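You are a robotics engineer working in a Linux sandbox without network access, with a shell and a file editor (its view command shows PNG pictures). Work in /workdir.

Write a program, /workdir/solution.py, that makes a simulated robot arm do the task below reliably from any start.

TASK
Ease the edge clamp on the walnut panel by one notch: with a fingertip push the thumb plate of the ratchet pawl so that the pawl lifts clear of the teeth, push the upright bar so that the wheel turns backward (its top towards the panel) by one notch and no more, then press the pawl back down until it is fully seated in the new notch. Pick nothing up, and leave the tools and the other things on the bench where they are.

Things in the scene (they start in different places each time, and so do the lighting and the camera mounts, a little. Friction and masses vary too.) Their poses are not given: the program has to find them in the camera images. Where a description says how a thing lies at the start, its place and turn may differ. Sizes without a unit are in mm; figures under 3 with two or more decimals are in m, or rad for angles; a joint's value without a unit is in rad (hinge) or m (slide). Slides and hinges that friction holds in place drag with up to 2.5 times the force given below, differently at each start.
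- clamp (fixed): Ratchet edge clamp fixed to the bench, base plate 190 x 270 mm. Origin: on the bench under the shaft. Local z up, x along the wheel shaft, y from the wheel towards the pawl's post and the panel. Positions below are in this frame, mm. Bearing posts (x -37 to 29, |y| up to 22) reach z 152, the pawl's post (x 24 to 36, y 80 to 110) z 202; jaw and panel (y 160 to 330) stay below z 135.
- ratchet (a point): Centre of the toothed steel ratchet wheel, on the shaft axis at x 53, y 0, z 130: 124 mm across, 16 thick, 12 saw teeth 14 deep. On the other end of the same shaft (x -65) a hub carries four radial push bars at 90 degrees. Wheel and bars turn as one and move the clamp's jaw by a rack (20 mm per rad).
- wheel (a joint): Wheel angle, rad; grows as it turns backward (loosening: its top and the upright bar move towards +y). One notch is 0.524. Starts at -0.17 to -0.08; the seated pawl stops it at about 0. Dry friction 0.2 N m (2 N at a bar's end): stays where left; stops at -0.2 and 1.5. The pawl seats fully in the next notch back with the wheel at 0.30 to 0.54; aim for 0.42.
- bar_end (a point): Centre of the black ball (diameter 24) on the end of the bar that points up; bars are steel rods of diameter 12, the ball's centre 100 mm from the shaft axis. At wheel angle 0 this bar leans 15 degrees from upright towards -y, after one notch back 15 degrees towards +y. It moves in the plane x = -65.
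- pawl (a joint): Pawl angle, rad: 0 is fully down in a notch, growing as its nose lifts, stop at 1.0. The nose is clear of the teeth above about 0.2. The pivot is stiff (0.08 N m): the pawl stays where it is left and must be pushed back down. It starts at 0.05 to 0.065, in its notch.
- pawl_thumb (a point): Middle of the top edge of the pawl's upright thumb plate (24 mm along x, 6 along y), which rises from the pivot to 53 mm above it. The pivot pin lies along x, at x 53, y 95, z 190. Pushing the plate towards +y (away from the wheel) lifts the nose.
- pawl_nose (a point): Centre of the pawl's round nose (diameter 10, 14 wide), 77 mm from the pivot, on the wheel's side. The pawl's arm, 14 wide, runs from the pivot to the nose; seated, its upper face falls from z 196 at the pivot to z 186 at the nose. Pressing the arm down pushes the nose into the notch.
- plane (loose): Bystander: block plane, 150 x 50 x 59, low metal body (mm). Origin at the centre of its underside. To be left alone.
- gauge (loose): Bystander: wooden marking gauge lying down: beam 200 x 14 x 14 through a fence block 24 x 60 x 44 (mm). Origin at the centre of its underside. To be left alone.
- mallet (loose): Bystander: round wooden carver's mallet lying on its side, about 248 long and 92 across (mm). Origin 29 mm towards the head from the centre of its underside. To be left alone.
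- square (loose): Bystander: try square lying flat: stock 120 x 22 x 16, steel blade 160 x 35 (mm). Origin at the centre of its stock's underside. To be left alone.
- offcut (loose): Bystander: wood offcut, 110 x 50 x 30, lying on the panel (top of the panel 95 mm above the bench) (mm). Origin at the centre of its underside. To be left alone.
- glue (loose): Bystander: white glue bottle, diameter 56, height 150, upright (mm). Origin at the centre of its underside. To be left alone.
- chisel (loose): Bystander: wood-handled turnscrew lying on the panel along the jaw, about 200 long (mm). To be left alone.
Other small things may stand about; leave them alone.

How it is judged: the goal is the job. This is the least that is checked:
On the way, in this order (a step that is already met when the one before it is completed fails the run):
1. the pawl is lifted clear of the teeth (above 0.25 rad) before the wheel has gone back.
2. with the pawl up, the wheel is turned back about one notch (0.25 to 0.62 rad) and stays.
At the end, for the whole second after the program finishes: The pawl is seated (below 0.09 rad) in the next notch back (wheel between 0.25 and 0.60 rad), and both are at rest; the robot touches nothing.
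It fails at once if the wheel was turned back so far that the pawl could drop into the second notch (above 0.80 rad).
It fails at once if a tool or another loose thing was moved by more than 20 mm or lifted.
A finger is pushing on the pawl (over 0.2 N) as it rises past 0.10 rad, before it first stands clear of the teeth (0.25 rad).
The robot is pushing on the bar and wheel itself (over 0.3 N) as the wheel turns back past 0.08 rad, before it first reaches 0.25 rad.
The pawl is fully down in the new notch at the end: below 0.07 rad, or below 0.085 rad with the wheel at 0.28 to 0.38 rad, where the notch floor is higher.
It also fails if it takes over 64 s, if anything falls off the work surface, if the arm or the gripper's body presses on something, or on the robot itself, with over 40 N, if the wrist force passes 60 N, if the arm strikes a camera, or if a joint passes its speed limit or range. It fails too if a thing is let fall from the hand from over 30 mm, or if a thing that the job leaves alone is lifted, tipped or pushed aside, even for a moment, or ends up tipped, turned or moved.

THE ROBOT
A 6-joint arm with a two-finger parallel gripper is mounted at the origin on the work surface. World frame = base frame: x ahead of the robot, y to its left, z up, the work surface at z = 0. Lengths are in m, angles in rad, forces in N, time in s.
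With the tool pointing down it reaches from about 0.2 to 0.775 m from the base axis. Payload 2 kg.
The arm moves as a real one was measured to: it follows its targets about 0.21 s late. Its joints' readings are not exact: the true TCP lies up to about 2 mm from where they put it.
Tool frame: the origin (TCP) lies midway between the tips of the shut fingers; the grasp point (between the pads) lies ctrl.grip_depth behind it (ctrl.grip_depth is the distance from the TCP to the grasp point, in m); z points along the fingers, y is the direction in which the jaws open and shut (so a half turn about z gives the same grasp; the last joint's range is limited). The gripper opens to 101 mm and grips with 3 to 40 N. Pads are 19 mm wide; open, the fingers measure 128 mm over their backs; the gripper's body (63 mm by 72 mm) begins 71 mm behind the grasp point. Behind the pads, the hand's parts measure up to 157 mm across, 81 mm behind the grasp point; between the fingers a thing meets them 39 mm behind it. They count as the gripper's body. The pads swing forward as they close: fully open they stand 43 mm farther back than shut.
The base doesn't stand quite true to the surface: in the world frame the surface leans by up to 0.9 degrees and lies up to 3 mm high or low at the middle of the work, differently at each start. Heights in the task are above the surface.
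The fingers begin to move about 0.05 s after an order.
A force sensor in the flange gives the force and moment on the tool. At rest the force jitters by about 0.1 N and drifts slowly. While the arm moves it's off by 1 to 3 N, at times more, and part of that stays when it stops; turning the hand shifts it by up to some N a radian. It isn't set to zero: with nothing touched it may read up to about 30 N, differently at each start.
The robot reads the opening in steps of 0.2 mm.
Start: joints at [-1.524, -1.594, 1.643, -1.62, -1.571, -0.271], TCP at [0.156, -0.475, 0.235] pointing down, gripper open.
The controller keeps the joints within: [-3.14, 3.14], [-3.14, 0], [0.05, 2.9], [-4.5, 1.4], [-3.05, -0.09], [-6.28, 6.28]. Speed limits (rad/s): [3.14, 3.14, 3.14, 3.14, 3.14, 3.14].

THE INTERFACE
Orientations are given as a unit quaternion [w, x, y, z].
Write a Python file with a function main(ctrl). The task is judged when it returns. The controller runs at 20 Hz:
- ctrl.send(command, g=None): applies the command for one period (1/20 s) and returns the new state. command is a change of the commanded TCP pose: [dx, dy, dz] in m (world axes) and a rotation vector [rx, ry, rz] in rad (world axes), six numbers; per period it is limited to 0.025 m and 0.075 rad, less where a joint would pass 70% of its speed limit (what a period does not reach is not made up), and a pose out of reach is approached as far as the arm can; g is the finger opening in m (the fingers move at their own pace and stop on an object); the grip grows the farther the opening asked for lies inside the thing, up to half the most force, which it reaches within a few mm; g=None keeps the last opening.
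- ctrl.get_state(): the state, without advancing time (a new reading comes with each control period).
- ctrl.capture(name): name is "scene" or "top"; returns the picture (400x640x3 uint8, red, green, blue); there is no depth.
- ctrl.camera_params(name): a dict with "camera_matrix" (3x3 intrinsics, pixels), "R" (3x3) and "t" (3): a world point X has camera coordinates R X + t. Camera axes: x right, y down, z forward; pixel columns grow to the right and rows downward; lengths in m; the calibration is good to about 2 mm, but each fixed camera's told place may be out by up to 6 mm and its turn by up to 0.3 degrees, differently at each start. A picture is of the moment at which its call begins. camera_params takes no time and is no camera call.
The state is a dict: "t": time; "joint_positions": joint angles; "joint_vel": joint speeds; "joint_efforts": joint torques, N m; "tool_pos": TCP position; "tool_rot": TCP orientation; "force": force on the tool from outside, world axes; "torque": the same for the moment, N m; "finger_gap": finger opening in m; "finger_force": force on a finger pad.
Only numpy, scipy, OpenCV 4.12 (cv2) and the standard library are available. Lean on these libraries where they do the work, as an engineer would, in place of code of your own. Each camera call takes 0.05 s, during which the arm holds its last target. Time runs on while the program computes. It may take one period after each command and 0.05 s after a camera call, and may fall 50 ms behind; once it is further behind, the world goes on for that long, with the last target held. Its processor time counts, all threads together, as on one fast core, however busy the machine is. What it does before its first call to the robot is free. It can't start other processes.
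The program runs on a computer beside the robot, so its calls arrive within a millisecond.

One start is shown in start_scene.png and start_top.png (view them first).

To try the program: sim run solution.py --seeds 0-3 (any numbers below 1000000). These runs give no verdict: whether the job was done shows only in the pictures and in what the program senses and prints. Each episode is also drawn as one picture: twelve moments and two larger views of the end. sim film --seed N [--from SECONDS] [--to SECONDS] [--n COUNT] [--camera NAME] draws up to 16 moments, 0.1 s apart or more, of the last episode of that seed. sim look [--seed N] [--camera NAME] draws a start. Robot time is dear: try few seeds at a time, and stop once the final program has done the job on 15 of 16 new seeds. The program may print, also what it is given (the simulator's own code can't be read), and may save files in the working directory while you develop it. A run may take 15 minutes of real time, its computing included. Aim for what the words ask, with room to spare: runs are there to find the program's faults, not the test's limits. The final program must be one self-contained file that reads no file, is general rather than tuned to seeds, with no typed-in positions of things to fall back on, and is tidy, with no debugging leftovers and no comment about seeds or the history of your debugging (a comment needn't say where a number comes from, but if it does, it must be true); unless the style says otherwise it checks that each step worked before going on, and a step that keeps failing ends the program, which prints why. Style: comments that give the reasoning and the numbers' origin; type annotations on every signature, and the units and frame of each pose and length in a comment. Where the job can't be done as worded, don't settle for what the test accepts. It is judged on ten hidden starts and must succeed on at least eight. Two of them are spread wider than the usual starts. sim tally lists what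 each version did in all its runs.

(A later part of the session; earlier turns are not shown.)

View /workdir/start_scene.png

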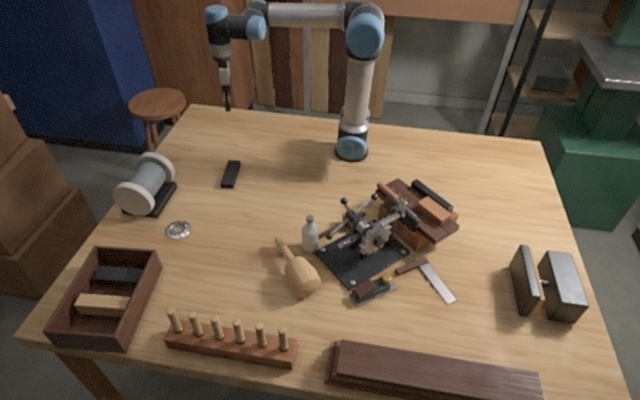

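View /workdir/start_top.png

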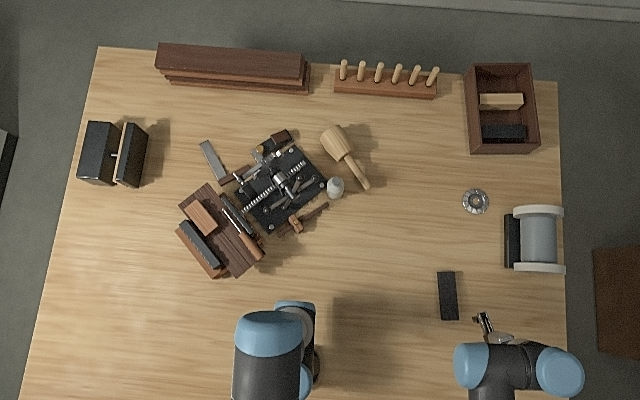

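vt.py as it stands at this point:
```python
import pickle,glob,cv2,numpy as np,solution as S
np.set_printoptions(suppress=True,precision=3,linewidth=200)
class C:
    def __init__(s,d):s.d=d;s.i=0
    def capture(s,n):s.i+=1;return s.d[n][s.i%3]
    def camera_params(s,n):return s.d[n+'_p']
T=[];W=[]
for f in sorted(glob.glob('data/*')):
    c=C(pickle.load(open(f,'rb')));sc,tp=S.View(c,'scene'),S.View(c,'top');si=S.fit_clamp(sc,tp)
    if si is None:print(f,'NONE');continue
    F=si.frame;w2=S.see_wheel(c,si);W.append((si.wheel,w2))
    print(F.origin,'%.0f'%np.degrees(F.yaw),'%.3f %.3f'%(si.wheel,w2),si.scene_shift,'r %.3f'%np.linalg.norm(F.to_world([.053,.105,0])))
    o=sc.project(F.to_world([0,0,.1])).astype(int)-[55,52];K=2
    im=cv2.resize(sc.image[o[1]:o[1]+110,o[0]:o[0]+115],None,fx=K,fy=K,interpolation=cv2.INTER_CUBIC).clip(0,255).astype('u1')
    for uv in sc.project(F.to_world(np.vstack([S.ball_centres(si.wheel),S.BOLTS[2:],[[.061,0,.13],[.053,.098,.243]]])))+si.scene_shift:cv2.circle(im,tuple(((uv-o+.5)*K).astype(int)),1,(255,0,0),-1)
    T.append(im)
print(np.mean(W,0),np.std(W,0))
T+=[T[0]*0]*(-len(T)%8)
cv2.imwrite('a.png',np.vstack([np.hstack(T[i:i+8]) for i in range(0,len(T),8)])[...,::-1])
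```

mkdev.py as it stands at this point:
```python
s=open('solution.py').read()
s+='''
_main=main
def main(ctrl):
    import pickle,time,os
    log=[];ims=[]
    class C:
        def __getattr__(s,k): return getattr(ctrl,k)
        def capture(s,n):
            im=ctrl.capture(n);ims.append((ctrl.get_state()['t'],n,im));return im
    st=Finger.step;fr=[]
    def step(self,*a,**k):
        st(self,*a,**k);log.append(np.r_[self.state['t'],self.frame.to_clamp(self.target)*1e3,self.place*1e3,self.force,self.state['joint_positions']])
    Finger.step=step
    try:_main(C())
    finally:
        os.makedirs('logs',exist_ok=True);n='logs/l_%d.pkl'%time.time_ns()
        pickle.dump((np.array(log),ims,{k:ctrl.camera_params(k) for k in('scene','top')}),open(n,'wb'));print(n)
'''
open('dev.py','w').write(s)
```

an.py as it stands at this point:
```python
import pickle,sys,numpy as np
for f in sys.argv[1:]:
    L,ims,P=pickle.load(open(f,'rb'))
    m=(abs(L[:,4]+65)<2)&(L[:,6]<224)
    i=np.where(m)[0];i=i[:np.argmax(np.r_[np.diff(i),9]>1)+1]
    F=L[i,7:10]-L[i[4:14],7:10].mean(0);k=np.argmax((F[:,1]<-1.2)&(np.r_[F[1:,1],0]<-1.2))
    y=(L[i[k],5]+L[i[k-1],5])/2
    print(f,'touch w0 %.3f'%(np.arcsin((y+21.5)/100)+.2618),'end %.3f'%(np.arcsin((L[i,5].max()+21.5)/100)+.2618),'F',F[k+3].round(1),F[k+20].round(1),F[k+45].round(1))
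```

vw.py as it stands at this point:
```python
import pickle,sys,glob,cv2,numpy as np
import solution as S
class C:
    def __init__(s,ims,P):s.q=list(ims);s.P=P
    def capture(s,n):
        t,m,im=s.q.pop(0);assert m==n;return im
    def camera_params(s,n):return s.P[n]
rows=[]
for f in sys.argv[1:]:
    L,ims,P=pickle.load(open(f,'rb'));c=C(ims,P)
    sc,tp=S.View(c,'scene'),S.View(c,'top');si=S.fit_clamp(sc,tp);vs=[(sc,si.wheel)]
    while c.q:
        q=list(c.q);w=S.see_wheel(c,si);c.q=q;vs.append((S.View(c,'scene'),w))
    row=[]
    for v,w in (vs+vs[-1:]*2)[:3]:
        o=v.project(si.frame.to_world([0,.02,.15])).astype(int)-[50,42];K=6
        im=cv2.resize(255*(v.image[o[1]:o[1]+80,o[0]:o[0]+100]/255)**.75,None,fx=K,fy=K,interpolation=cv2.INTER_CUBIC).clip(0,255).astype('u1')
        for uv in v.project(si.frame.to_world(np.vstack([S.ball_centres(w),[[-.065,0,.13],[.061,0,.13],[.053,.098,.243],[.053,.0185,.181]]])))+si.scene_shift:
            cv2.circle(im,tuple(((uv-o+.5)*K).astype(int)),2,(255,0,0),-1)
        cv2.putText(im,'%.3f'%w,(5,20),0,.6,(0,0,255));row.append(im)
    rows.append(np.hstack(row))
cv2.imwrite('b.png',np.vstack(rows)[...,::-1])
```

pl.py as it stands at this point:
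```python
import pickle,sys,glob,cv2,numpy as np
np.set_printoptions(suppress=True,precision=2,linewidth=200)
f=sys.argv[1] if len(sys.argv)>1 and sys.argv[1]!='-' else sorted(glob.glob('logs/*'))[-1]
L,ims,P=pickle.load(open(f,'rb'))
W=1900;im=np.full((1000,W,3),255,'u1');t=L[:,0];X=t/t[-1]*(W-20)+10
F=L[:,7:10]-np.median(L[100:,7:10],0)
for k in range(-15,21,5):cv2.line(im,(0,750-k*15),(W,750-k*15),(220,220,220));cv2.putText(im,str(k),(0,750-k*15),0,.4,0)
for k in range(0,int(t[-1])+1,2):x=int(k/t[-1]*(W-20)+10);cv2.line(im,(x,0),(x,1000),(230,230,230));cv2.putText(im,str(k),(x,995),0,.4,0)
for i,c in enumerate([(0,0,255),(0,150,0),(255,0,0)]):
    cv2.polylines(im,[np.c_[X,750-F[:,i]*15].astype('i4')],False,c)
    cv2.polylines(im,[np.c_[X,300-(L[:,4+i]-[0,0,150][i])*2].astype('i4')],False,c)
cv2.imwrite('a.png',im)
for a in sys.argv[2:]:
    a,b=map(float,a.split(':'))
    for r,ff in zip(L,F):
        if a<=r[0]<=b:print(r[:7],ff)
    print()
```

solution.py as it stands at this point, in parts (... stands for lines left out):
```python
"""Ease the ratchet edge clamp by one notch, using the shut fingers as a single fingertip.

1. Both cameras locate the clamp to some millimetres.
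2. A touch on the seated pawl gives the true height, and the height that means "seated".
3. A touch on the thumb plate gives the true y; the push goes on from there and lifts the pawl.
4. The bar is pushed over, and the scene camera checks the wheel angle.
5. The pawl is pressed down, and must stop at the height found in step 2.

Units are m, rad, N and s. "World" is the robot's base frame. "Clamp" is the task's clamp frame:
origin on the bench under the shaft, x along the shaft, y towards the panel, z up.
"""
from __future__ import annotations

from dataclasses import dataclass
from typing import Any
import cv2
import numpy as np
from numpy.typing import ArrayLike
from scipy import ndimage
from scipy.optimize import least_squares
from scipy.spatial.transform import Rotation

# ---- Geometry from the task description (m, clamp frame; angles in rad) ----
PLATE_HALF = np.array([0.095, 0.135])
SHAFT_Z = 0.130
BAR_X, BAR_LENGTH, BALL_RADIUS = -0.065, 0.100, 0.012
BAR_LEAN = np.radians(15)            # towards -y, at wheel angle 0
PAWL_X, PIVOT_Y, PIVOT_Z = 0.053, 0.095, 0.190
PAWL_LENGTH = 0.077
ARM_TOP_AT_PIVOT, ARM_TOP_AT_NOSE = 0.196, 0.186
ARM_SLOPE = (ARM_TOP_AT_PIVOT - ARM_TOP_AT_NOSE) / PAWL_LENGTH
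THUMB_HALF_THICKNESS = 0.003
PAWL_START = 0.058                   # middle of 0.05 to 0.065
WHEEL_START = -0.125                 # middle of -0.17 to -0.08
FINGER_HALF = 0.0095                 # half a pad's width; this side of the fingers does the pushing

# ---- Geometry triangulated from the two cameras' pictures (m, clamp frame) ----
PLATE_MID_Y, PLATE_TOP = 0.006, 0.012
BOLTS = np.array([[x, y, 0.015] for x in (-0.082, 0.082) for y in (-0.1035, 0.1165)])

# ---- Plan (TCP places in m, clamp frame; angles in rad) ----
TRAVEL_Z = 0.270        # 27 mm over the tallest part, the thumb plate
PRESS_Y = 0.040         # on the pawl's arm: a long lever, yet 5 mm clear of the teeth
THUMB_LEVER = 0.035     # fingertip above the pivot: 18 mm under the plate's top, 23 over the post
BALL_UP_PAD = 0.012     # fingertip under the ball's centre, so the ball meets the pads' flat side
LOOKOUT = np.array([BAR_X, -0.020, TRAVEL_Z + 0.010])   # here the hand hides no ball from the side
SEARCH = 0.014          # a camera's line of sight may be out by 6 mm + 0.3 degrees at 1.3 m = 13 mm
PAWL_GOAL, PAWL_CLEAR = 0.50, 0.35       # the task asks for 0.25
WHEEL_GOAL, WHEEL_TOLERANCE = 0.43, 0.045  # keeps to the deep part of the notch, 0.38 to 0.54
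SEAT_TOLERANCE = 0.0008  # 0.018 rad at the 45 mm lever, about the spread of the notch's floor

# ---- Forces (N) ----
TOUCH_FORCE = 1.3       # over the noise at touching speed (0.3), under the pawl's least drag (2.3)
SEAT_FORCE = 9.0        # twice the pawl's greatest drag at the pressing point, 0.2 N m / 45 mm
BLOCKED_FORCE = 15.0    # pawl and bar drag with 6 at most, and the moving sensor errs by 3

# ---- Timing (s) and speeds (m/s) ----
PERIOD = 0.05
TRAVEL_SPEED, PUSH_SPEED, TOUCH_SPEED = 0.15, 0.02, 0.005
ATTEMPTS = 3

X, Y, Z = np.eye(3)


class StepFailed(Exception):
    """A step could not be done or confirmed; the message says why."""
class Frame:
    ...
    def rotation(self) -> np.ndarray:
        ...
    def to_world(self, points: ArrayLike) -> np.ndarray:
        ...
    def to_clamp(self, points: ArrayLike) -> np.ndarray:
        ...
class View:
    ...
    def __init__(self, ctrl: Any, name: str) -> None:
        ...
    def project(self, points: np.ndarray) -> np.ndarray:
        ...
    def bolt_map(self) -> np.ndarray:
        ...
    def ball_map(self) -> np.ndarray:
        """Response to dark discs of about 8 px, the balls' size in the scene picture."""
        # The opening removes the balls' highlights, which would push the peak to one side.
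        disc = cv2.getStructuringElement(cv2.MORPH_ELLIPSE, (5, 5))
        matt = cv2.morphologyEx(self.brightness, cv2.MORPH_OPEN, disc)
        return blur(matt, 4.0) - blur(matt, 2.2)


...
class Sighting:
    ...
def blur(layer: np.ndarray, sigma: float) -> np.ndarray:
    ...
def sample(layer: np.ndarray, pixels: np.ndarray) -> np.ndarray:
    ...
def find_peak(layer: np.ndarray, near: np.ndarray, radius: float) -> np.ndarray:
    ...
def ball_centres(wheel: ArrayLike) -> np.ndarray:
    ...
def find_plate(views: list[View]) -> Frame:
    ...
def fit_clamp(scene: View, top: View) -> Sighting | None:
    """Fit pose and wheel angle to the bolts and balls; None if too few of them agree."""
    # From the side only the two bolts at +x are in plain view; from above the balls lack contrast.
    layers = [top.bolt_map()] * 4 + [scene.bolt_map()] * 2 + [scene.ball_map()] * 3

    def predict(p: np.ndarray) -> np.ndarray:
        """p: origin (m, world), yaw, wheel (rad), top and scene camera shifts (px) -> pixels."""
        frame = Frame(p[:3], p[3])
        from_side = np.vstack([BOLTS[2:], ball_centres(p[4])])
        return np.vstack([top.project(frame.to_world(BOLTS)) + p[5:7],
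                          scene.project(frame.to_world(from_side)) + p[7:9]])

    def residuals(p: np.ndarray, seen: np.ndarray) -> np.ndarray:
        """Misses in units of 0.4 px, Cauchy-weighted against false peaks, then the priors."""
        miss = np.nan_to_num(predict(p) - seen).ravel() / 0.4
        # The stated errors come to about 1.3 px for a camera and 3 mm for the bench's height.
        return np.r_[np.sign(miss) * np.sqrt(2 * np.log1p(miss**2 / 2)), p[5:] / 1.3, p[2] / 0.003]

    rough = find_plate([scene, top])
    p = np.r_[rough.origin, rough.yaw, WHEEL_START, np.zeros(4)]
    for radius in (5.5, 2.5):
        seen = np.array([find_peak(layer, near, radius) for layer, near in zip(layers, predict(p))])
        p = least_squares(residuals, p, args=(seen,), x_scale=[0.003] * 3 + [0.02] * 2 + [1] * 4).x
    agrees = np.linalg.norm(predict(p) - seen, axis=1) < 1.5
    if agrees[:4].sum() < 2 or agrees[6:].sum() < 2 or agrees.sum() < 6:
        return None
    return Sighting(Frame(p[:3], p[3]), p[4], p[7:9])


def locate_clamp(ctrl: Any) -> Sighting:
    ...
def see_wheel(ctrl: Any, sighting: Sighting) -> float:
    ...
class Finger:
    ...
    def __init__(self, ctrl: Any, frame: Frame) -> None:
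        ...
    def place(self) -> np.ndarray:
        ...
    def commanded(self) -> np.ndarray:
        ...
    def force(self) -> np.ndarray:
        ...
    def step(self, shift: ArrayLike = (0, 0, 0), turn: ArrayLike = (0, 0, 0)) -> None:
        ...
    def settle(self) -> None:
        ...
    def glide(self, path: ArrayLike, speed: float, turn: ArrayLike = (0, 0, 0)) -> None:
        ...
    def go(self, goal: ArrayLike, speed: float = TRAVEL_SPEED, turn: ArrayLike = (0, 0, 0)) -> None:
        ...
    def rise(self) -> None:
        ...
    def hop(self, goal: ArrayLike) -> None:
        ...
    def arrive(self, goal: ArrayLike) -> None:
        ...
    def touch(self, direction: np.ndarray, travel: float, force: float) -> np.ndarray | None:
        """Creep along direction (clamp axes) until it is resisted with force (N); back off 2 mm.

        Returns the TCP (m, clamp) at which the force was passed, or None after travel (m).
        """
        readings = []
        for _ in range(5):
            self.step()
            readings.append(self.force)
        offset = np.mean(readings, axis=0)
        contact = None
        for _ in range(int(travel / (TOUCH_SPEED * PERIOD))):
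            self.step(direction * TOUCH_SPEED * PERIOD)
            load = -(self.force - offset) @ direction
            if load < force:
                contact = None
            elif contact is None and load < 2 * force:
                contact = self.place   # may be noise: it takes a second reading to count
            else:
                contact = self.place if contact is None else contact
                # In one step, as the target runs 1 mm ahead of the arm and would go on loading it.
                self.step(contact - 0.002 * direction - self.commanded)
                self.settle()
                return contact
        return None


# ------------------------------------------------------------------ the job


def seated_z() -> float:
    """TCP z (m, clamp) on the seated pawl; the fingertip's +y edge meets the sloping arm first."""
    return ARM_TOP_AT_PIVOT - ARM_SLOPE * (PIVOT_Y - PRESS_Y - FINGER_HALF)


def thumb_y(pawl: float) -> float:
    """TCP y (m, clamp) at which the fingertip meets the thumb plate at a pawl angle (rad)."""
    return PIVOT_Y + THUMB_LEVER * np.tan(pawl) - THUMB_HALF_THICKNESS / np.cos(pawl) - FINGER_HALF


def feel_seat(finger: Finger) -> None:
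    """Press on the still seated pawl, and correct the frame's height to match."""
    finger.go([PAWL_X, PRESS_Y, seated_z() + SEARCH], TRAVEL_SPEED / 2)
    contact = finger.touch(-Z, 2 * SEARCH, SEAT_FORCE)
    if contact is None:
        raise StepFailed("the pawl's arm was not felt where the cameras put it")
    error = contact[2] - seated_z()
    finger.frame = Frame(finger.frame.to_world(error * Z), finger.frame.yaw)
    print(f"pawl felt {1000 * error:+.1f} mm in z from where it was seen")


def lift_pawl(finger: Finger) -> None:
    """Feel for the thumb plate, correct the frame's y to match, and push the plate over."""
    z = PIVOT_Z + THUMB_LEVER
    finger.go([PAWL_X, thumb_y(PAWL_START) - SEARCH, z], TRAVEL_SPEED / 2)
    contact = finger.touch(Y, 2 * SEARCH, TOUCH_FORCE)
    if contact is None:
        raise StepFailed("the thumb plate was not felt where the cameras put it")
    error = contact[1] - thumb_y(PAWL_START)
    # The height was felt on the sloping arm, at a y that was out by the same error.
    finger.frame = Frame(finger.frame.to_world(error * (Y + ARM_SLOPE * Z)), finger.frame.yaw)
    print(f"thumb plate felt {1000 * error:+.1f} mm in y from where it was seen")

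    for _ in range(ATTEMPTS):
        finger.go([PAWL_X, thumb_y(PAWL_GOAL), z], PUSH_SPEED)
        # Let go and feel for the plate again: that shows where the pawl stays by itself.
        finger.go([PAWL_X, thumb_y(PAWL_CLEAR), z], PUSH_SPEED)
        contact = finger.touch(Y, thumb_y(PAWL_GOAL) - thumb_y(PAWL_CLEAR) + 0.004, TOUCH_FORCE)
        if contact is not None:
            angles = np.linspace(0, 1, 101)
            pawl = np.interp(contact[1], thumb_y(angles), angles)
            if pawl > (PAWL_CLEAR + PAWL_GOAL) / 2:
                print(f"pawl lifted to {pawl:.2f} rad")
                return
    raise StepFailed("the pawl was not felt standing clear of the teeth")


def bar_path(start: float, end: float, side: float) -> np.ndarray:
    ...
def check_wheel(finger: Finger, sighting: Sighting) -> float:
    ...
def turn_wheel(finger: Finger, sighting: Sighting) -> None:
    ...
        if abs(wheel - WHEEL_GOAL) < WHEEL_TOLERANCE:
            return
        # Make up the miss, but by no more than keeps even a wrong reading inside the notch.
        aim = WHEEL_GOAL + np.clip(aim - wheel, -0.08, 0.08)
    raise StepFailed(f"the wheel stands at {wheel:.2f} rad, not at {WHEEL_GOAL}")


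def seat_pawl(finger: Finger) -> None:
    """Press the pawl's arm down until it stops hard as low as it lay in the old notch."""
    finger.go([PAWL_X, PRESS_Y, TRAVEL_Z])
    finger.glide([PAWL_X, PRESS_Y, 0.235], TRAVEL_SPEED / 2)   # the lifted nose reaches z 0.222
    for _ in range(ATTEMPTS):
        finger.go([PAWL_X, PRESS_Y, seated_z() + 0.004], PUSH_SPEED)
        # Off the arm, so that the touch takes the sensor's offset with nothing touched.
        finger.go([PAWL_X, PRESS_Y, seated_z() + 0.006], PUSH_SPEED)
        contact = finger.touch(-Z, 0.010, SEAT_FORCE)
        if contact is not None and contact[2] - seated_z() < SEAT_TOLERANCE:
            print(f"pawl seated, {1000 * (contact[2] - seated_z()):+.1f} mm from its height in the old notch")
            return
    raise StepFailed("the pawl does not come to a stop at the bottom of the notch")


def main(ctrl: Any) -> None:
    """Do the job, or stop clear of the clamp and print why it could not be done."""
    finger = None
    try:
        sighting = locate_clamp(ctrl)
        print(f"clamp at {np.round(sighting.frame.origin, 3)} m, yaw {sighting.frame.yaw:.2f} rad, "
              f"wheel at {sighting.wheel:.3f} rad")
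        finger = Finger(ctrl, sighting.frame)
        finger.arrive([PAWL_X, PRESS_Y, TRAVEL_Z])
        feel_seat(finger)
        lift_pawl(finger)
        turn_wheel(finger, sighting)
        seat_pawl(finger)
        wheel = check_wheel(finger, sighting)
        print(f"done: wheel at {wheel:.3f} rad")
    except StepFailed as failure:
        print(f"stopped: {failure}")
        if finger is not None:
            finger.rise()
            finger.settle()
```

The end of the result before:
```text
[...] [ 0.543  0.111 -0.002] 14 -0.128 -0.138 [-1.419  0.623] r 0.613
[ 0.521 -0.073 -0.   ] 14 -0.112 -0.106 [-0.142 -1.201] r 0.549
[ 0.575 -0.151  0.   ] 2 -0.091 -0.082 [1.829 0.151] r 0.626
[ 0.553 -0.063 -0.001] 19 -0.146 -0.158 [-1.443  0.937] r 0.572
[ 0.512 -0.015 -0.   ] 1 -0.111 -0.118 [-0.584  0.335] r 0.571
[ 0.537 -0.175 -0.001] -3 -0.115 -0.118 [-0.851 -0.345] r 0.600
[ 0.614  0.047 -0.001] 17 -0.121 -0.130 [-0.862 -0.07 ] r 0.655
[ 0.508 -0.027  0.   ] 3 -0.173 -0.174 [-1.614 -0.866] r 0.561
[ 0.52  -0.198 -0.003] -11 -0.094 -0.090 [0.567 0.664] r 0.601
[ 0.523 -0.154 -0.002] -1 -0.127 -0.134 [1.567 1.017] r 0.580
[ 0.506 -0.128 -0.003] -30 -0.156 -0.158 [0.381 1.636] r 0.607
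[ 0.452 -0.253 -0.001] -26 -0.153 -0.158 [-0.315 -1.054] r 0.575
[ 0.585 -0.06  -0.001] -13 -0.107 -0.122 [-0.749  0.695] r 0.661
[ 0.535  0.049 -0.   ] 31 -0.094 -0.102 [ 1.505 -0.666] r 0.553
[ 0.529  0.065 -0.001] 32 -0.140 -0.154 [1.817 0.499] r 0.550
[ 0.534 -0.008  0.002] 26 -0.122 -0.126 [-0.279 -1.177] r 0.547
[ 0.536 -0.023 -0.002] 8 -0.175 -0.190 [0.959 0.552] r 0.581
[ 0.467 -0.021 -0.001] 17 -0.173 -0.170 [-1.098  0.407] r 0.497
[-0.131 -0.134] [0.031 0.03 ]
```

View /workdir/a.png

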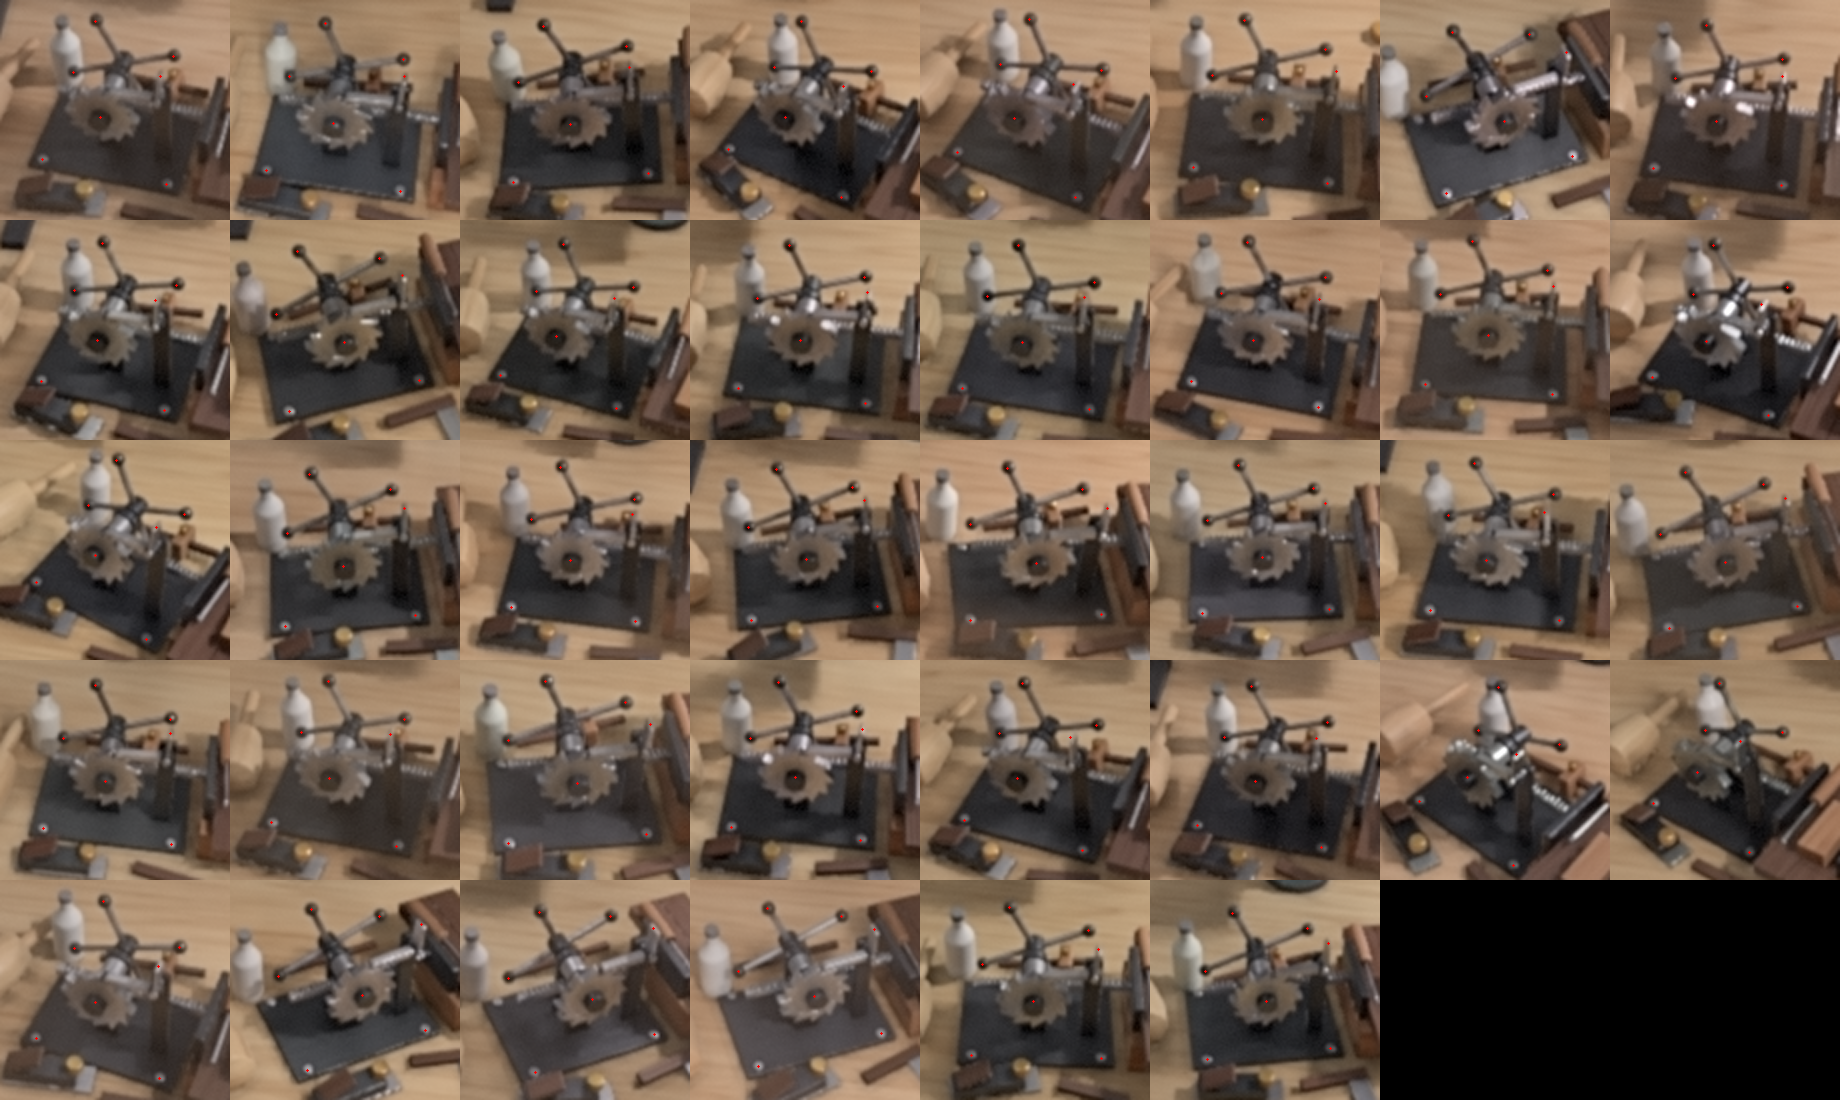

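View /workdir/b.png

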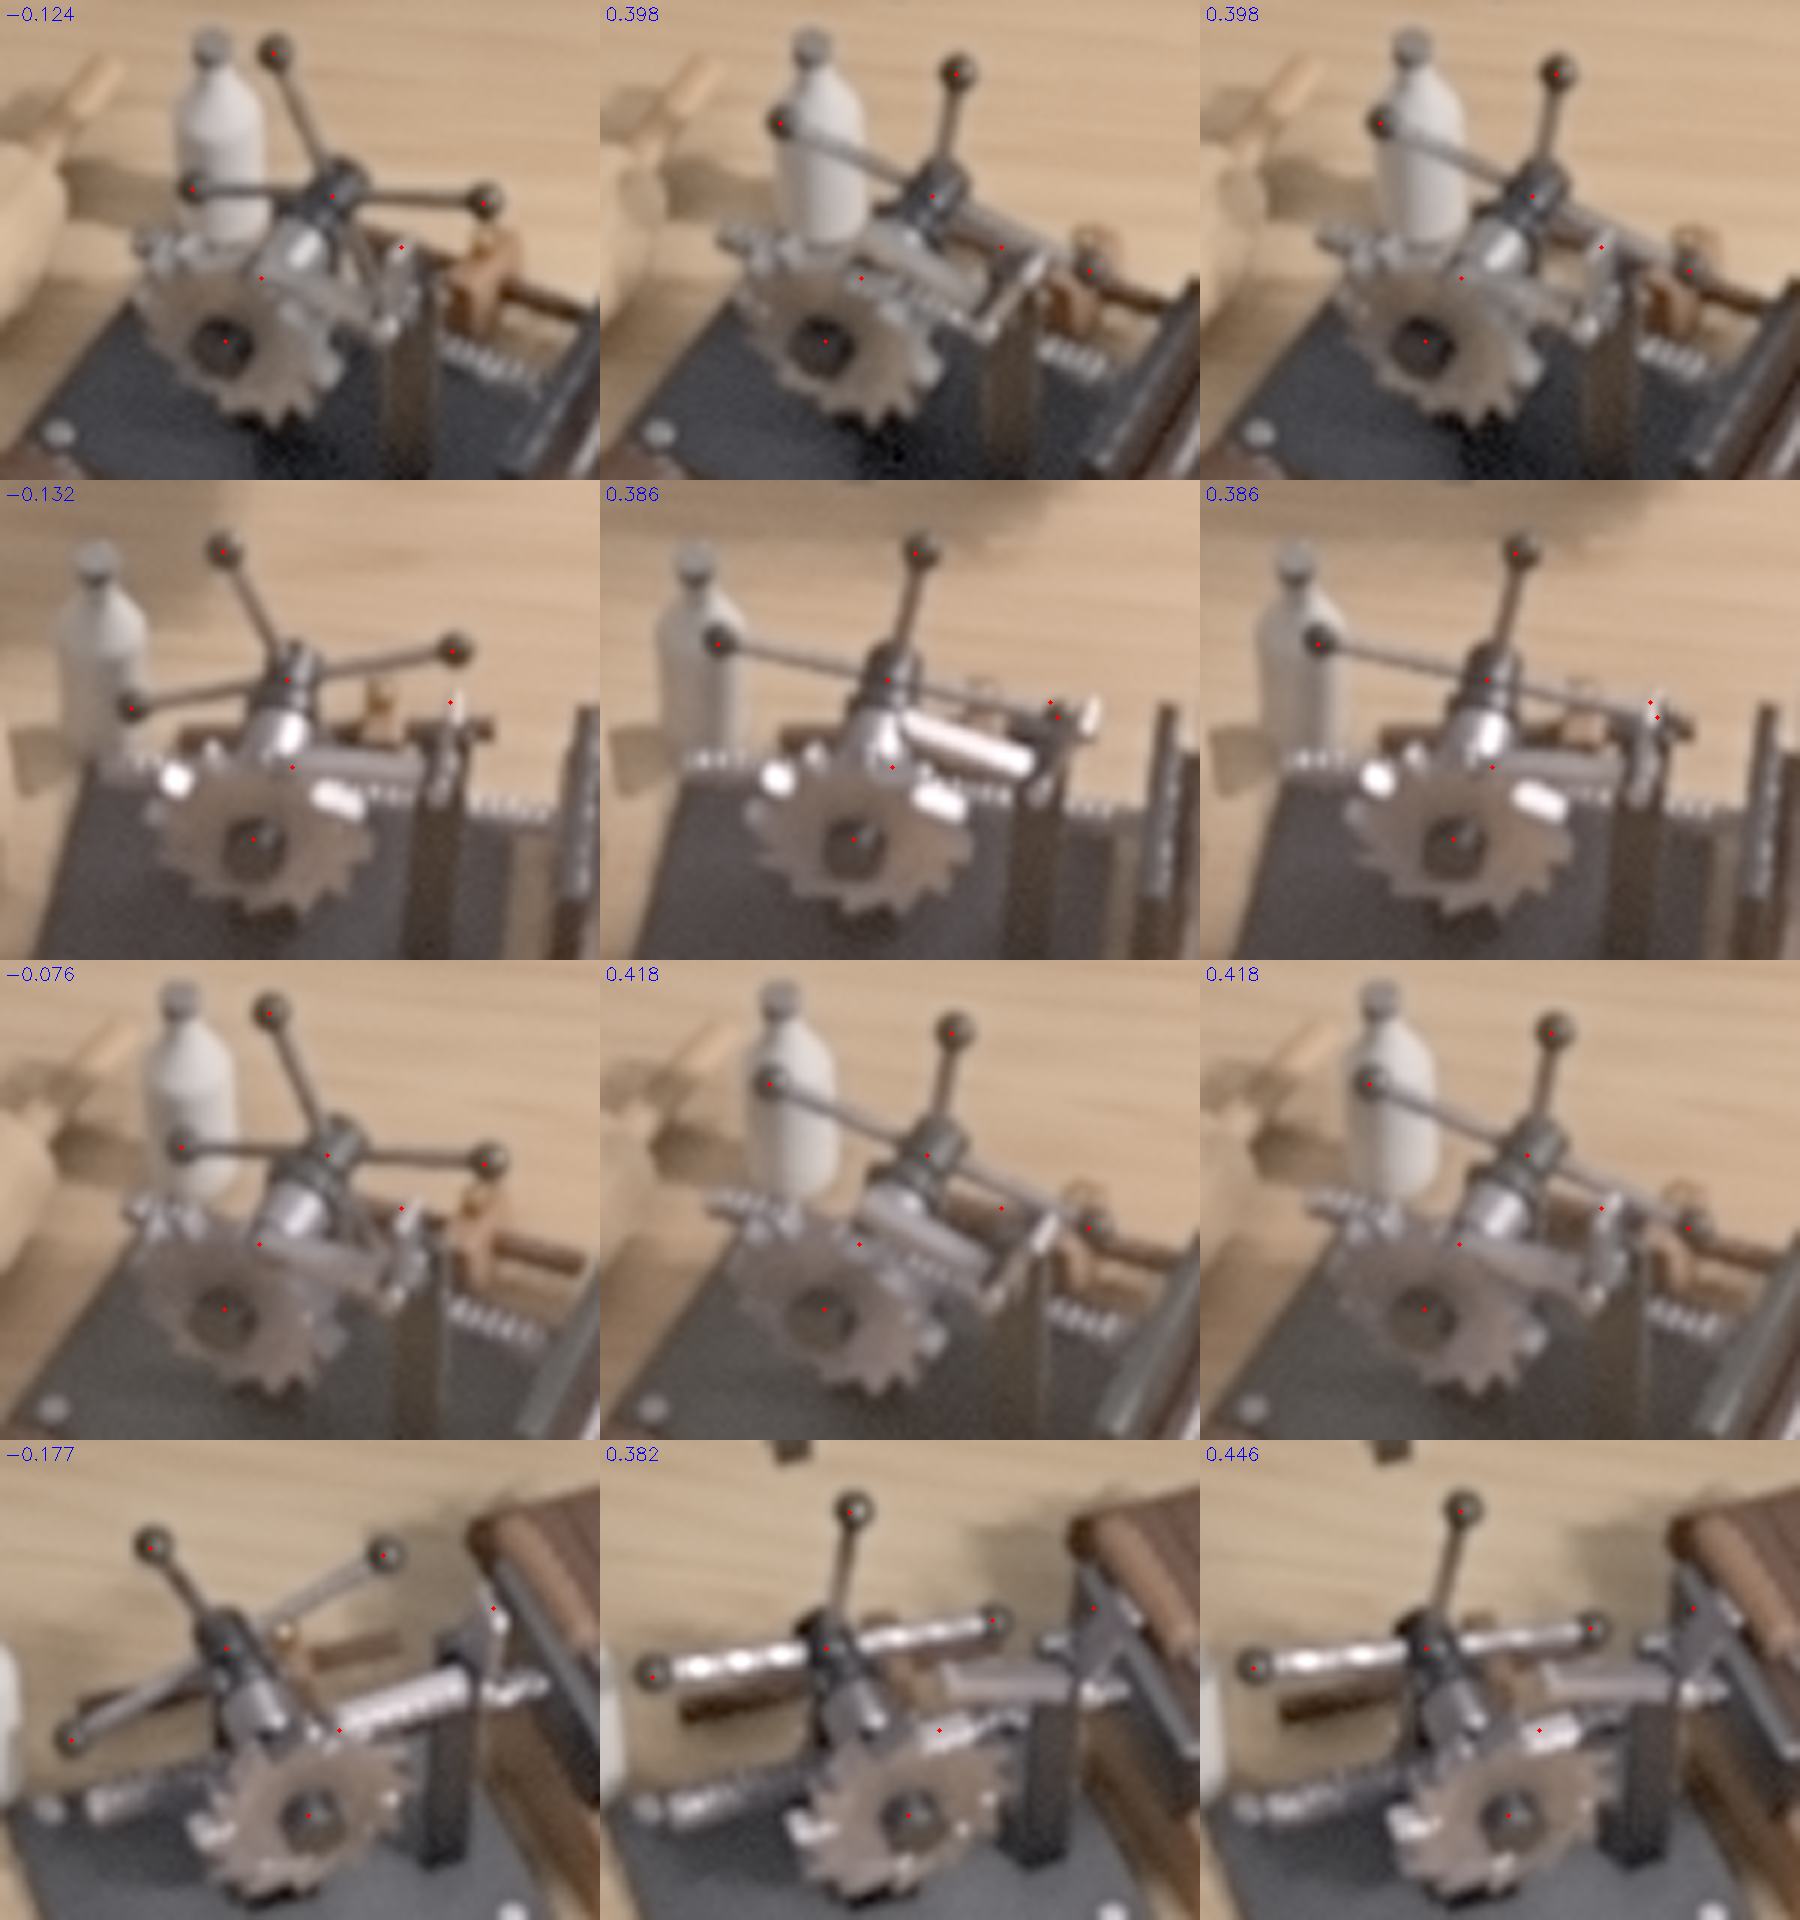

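```bash
cd /workdir; python3 - <<'E'
s=open('solution.py').read()
def rep(a,b):
    global s
    assert s.count(a)==1,a
    s=s.replace(a,b)
rep('''        # The opening removes the balls' highlights, which would push the peak to one side.
        disc = cv2.getStructuringElement(cv2.MORPH_ELLIPSE, (5, 5))
        matt = cv2.morphologyEx(self.brightness, cv2.MORPH_OPEN, disc)
        return blur(matt, 4.0) - blur(matt, 2.2)
''','''        return blur(self.brightness, 4.0) - blur(self.brightness, 2.2)
''')
a=s.index('# ---- Geometry from the task');b=s.index('# ---- Timing')
s=s[:a]+'''# ---- Geometry from the task description (m, clamp frame; angles in rad) ----
PLATE_HALF = np.array([0.095, 0.135])
SHAFT_Z = 0.130
BAR_X, BAR_LENGTH, BALL_RADIUS = -0.065, 0.100, 0.012
BAR_LEAN = np.radians(15)              # towards -y, at wheel angle 0
WHEEL_START = -0.125                   # middle of -0.17 to -0.08
PAWL_X, PIVOT_Y, PIVOT_Z = 0.053, 0.095, 0.190
ARM_TOP_AT_PIVOT = 0.196
ARM_SLOPE = (0.196 - 0.186) / 0.077    # fall of the arm's upper face, at pawl angle 0
THUMB_HALF_THICKNESS = 0.003
FINGER_HALF = 0.0095                   # half a pad's width; the pads' sides do the pushing

# ---- Measured geometry (m, clamp frame) ----
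# The base plate and its bolt heads, triangulated from the two cameras' pictures.
PLATE_MID_Y, PLATE_TOP = 0.006, 0.012
BOLTS = np.array([[x, y, 0.015] for x in (-0.082, 0.082) for y in (-0.1035, 0.1165)])
# The notch's floor is a ramp. Pressing on the pawl shows it resting this much higher, in rad,
# for each rad that the wheel stands short of the tooth.
FLOOR_SLOPE = 0.35

# ---- Plan (TCP places in m, clamp frame; angles in rad) ----
TRAVEL_Z = 0.270       # 27 mm over the tallest part, the thumb plate
PRESS_Y = 0.040        # on the pawl's arm: a long lever, with the fingertip still clear of the teeth
PRESS_LEVER = PIVOT_Y - PRESS_Y - FINGER_HALF   # the tip's +y edge meets the sloping arm first
THUMB_LEVER = 0.035    # fingertip above the pivot: 18 mm under the plate's top, 23 over the post
BALL_UP_PAD = 0.012    # fingertip under the ball's centre, so the ball meets the pads' flat side
LOOKOUT = np.array([BAR_X, -0.020, TRAVEL_Z + 0.010])   # here the hand hides no ball from the side
SEARCH = 0.016         # a camera may be out by 6 mm and 0.3 degrees (7 mm), and the arm by 2 mm
PAWL_GOAL, PAWL_CLEAR = 0.50, 0.35        # the task asks for 0.25
PAWL_SEATED = 0.065                       # the task asks for 0.07
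WHEEL_GOAL, WHEEL_TOLERANCE = 0.43, 0.06  # the pawl seats from 0.30 to 0.54; the camera errs by 0.02

# ---- Forces (N) ----
TOUCH_FORCE = 1.3      # over the noise at touching speed (0.3), under the thumb's least drag (2.3)
SEAT_FORCE = 9.0       # twice the pawl's greatest drag at the pressing point, 0.2 N m / 45 mm
BLOCKED_FORCE = 15.0   # pawl and bar drag with up to 6, pad friction adds, the sensor errs by 3

'''+s[b:]
rep('''        # The stated errors come to about 1.3 px for a camera and 3 mm for the bench's height.
        return np.r_[np.sign(miss) * np.sqrt(2 * np.log1p(miss**2 / 2)), p[5:] / 1.3, p[2] / 0.003]
''','''        # The stated spreads: about 1.3 px for a camera, 3 mm for the bench, 0.05 rad for the wheel.
        priors = np.r_[p[5:] / 1.3, p[2] / 0.003, (p[4] - WHEEL_START) / 0.05]
        return np.r_[np.sign(miss) * np.sqrt(2 * np.log1p(miss**2 / 2)), priors]
''')
rep('''    if agrees[:4].sum() < 2 or agrees[6:].sum() < 2 or agrees.sum() < 6:
''','''    # Some may be hidden, but it takes both cameras to fix the pose and a ball to fix the wheel.
    if agrees[:4].sum() < 2 or agrees[6:].sum() < 1 or agrees.sum() < 5:
''')
a=s.index('        readings = []');b=s.index('            if load < force:')
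s=s[:a]+'''        readings = []
        for _ in range(6):
            self.step()
            readings.append(-self.force @ direction)
        contact = None
        for _ in range(int(travel / (TOUCH_SPEED * PERIOD))):
            self.step(direction * TOUCH_SPEED * PERIOD)
            readings.append(-self.force @ direction)
            # The sensor drifts, so zero is what it read shortly before; a contact builds up faster.
            load = readings[-1] - np.median(readings[-18:-4])
'''+s[b:]
a=s.index('def seated_z(');b=s.index('def thumb_y(')
s=s[:a]+'''def press_z(pawl: float) -> float:
    """TCP z (m, clamp) at which the fingertip meets the pawl's arm at a small pawl angle (rad)."""
    return ARM_TOP_AT_PIVOT + PRESS_LEVER * (pawl - ARM_SLOPE)


'''+s[b:]
rep('def thumb_y(pawl: float) -> float:','def thumb_y(pawl: float | np.ndarray) -> float | np.ndarray:')
rep('''def feel_seat(finger: Finger) -> None:
    """Press on the still seated pawl, and correct the frame's height to match."""
    finger.go([PAWL_X, PRESS_Y, seated_z() + SEARCH], TRAVEL_SPEED / 2)
''','''def feel_seat(finger: Finger, rest: float) -> None:
    """Press the pawl onto the old notch's floor (at angle rest, rad); correct the frame's z."""
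    finger.go([PAWL_X, PRESS_Y, press_z(rest) + SEARCH], TRAVEL_SPEED / 2)
''')
rep("error = contact[2] - seated_z()","error = contact[2] - press_z(rest)")
rep('''def lift_pawl(finger: Finger) -> None:
    """Feel for the thumb plate, correct the frame's y to match, and push the plate over."""
''','''def lift_pawl(finger: Finger, rest: float) -> None:
    """Feel for the thumb plate (at angle rest, rad), correct the frame's y, push the plate over."""
''')
s=s.replace('thumb_y(PAWL_START)','thumb_y(rest)')
rep("error * (Y + ARM_SLOPE * Z)","error * (Y + (ARM_SLOPE - rest) * Z)")
a=s.index('def seat_pawl(');b=s.index('def main(')
s=s[:a]+'''def seat_pawl(finger: Finger) -> None:
    """Press the pawl's arm down until it stops hard, and make sure that is the notch's floor."""
    finger.go([PAWL_X, PRESS_Y, TRAVEL_Z])
    finger.glide([PAWL_X, PRESS_Y, 0.235], TRAVEL_SPEED / 2)   # the lifted nose reaches z 0.224
    for _ in range(ATTEMPTS):
        # Briskly to just above the floor, then creeping.
        finger.go([PAWL_X, PRESS_Y, press_z(PAWL_SEATED) + 0.003], PUSH_SPEED)
        contact = finger.touch(-Z, 0.010, SEAT_FORCE)
        if contact is not None:
            pawl = (contact[2] - press_z(0.0)) / PRESS_LEVER
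            print(f"pawl pressed down to {pawl:.3f} rad")
            if pawl < PAWL_SEATED:
                return
    raise StepFailed("the pawl does not come to a stop at the bottom of the notch")


'''+s[b:]
rep('''        feel_seat(finger)
        lift_pawl(finger)
''','''        rest = -FLOOR_SLOPE * sighting.wheel
        feel_seat(finger, rest)
        lift_pawl(finger, rest)
''')
rep('''        print(f"done: wheel at''','''        if abs(wheel - WHEEL_GOAL) > WHEEL_TOLERANCE + 0.02:   # allowing for a second reading's error
            raise StepFailed(f"the wheel moved to {wheel:.2f} rad as the pawl was pressed down")
        print(f"done: wheel at''')
rep('''2. A touch on the seated pawl gives the true height, and the height that means "seated".''','''2. A press on the seated pawl gives the true height.''')
rep('''5. The pawl is pressed down, and must stop at the height found in step 2.''','''5. The pawl is pressed down; the height at which it stops shows whether it is seated.''')
open('solution.py','w').write(s)
E
python3 vt.py | grep -c NONE; python3 mkdev.py; rm logs/*
cat dev.py > st1.py; cat >> st1.py <<'E'
_F=Finger.__init__
def _i(self,ctrl,frame):_F(self,ctrl,Frame(frame.to_world([0.009,0.005,0]),frame.yaw))
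Finger.__init__=_i
E
cat dev.py > st2.py; cat >> st2.py <<'E'
_F=Finger.__init__
def _i(self,ctrl,frame):_F(self,ctrl,Frame(frame.to_world([-0.009,-0.005,0]),frame.yaw))
Finger.__init__=_i
_b=bar_path;_n=[0]
def bar_path(a,b,s):
    _n[0]+=1
    return _b(a,b+(0.12 if _n[0]==1 else 0),s)
E
sim run st1.py --seeds 122; sim run st2.py --seeds 123; python3 an.py logs/*; python3 vw.py logs/*; python3 pl.py
```

View /workdir/b.png

View /workdir/a.png

```text
0
seed 122: ran (40.29 s, 0.29 s of it while the program computed)
  peaks (forces smoothed over 0.04 s; joint_speed as a share of its limit): {'wrist_N': 18.64, 'joint_speed': 0.27}
  printed:
    clamp at [ 0.506 -0.128 -0.003] m, yaw -0.52 rad, wheel at -0.149 rad
    pawl felt +2.6 mm in z from where it was seen
    thumb plate felt -2.1 mm in y from where it was seen
    pawl lifted to 0.48 rad
    wheel turned to 0.434 rad
    pawl pressed down to 0.038 rad
    done: wheel at 0.434 rad
    logs/l_1799217996507039533.pkl
seed 122 drawn, picture: /workdir/pics/film_45_122.png
1 run
seed 123: ran (55.21 s, 0.21 s of it while the program computed)
  peaks (forces smoothed over 0.04 s; joint_speed as a share of its limit): {'wrist_N': 16.8, 'joint_speed': 0.29}
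  printed:
    clamp at [ 0.452 -0.253 -0.001] m, yaw -0.45 rad, wheel at -0.151 rad
    pawl felt +0.9 mm in z from where it was seen
    thumb plate felt +0.2 mm in y from where it was seen
    pawl lifted to 0.48 rad
    wheel turned to 0.514 rad
    wheel turned to 0.302 rad
    wheel turned to 0.446 rad
    pawl pressed down to 0.019 rad
    done: wheel at 0.446 rad
    logs/l_1799218084020878920.pkl
seed 123 drawn, picture: /workdir/pics/film_46_123.png
1 run
logs/l_1799217996507039533.pkl touch w0 -0.130 end 0.428 F [ 0.1 -1.6 -0.8] [-0.2 -2.5  0.1] [-0.2 -2.1  1.4]
logs/l_1799218084020878920.pkl touch w0 -0.138 end 0.547 F [ 0.6 -1.8 -1.5] [ 0.8 -2.5  0.2] [ 1.  -2.2  1.7]
```

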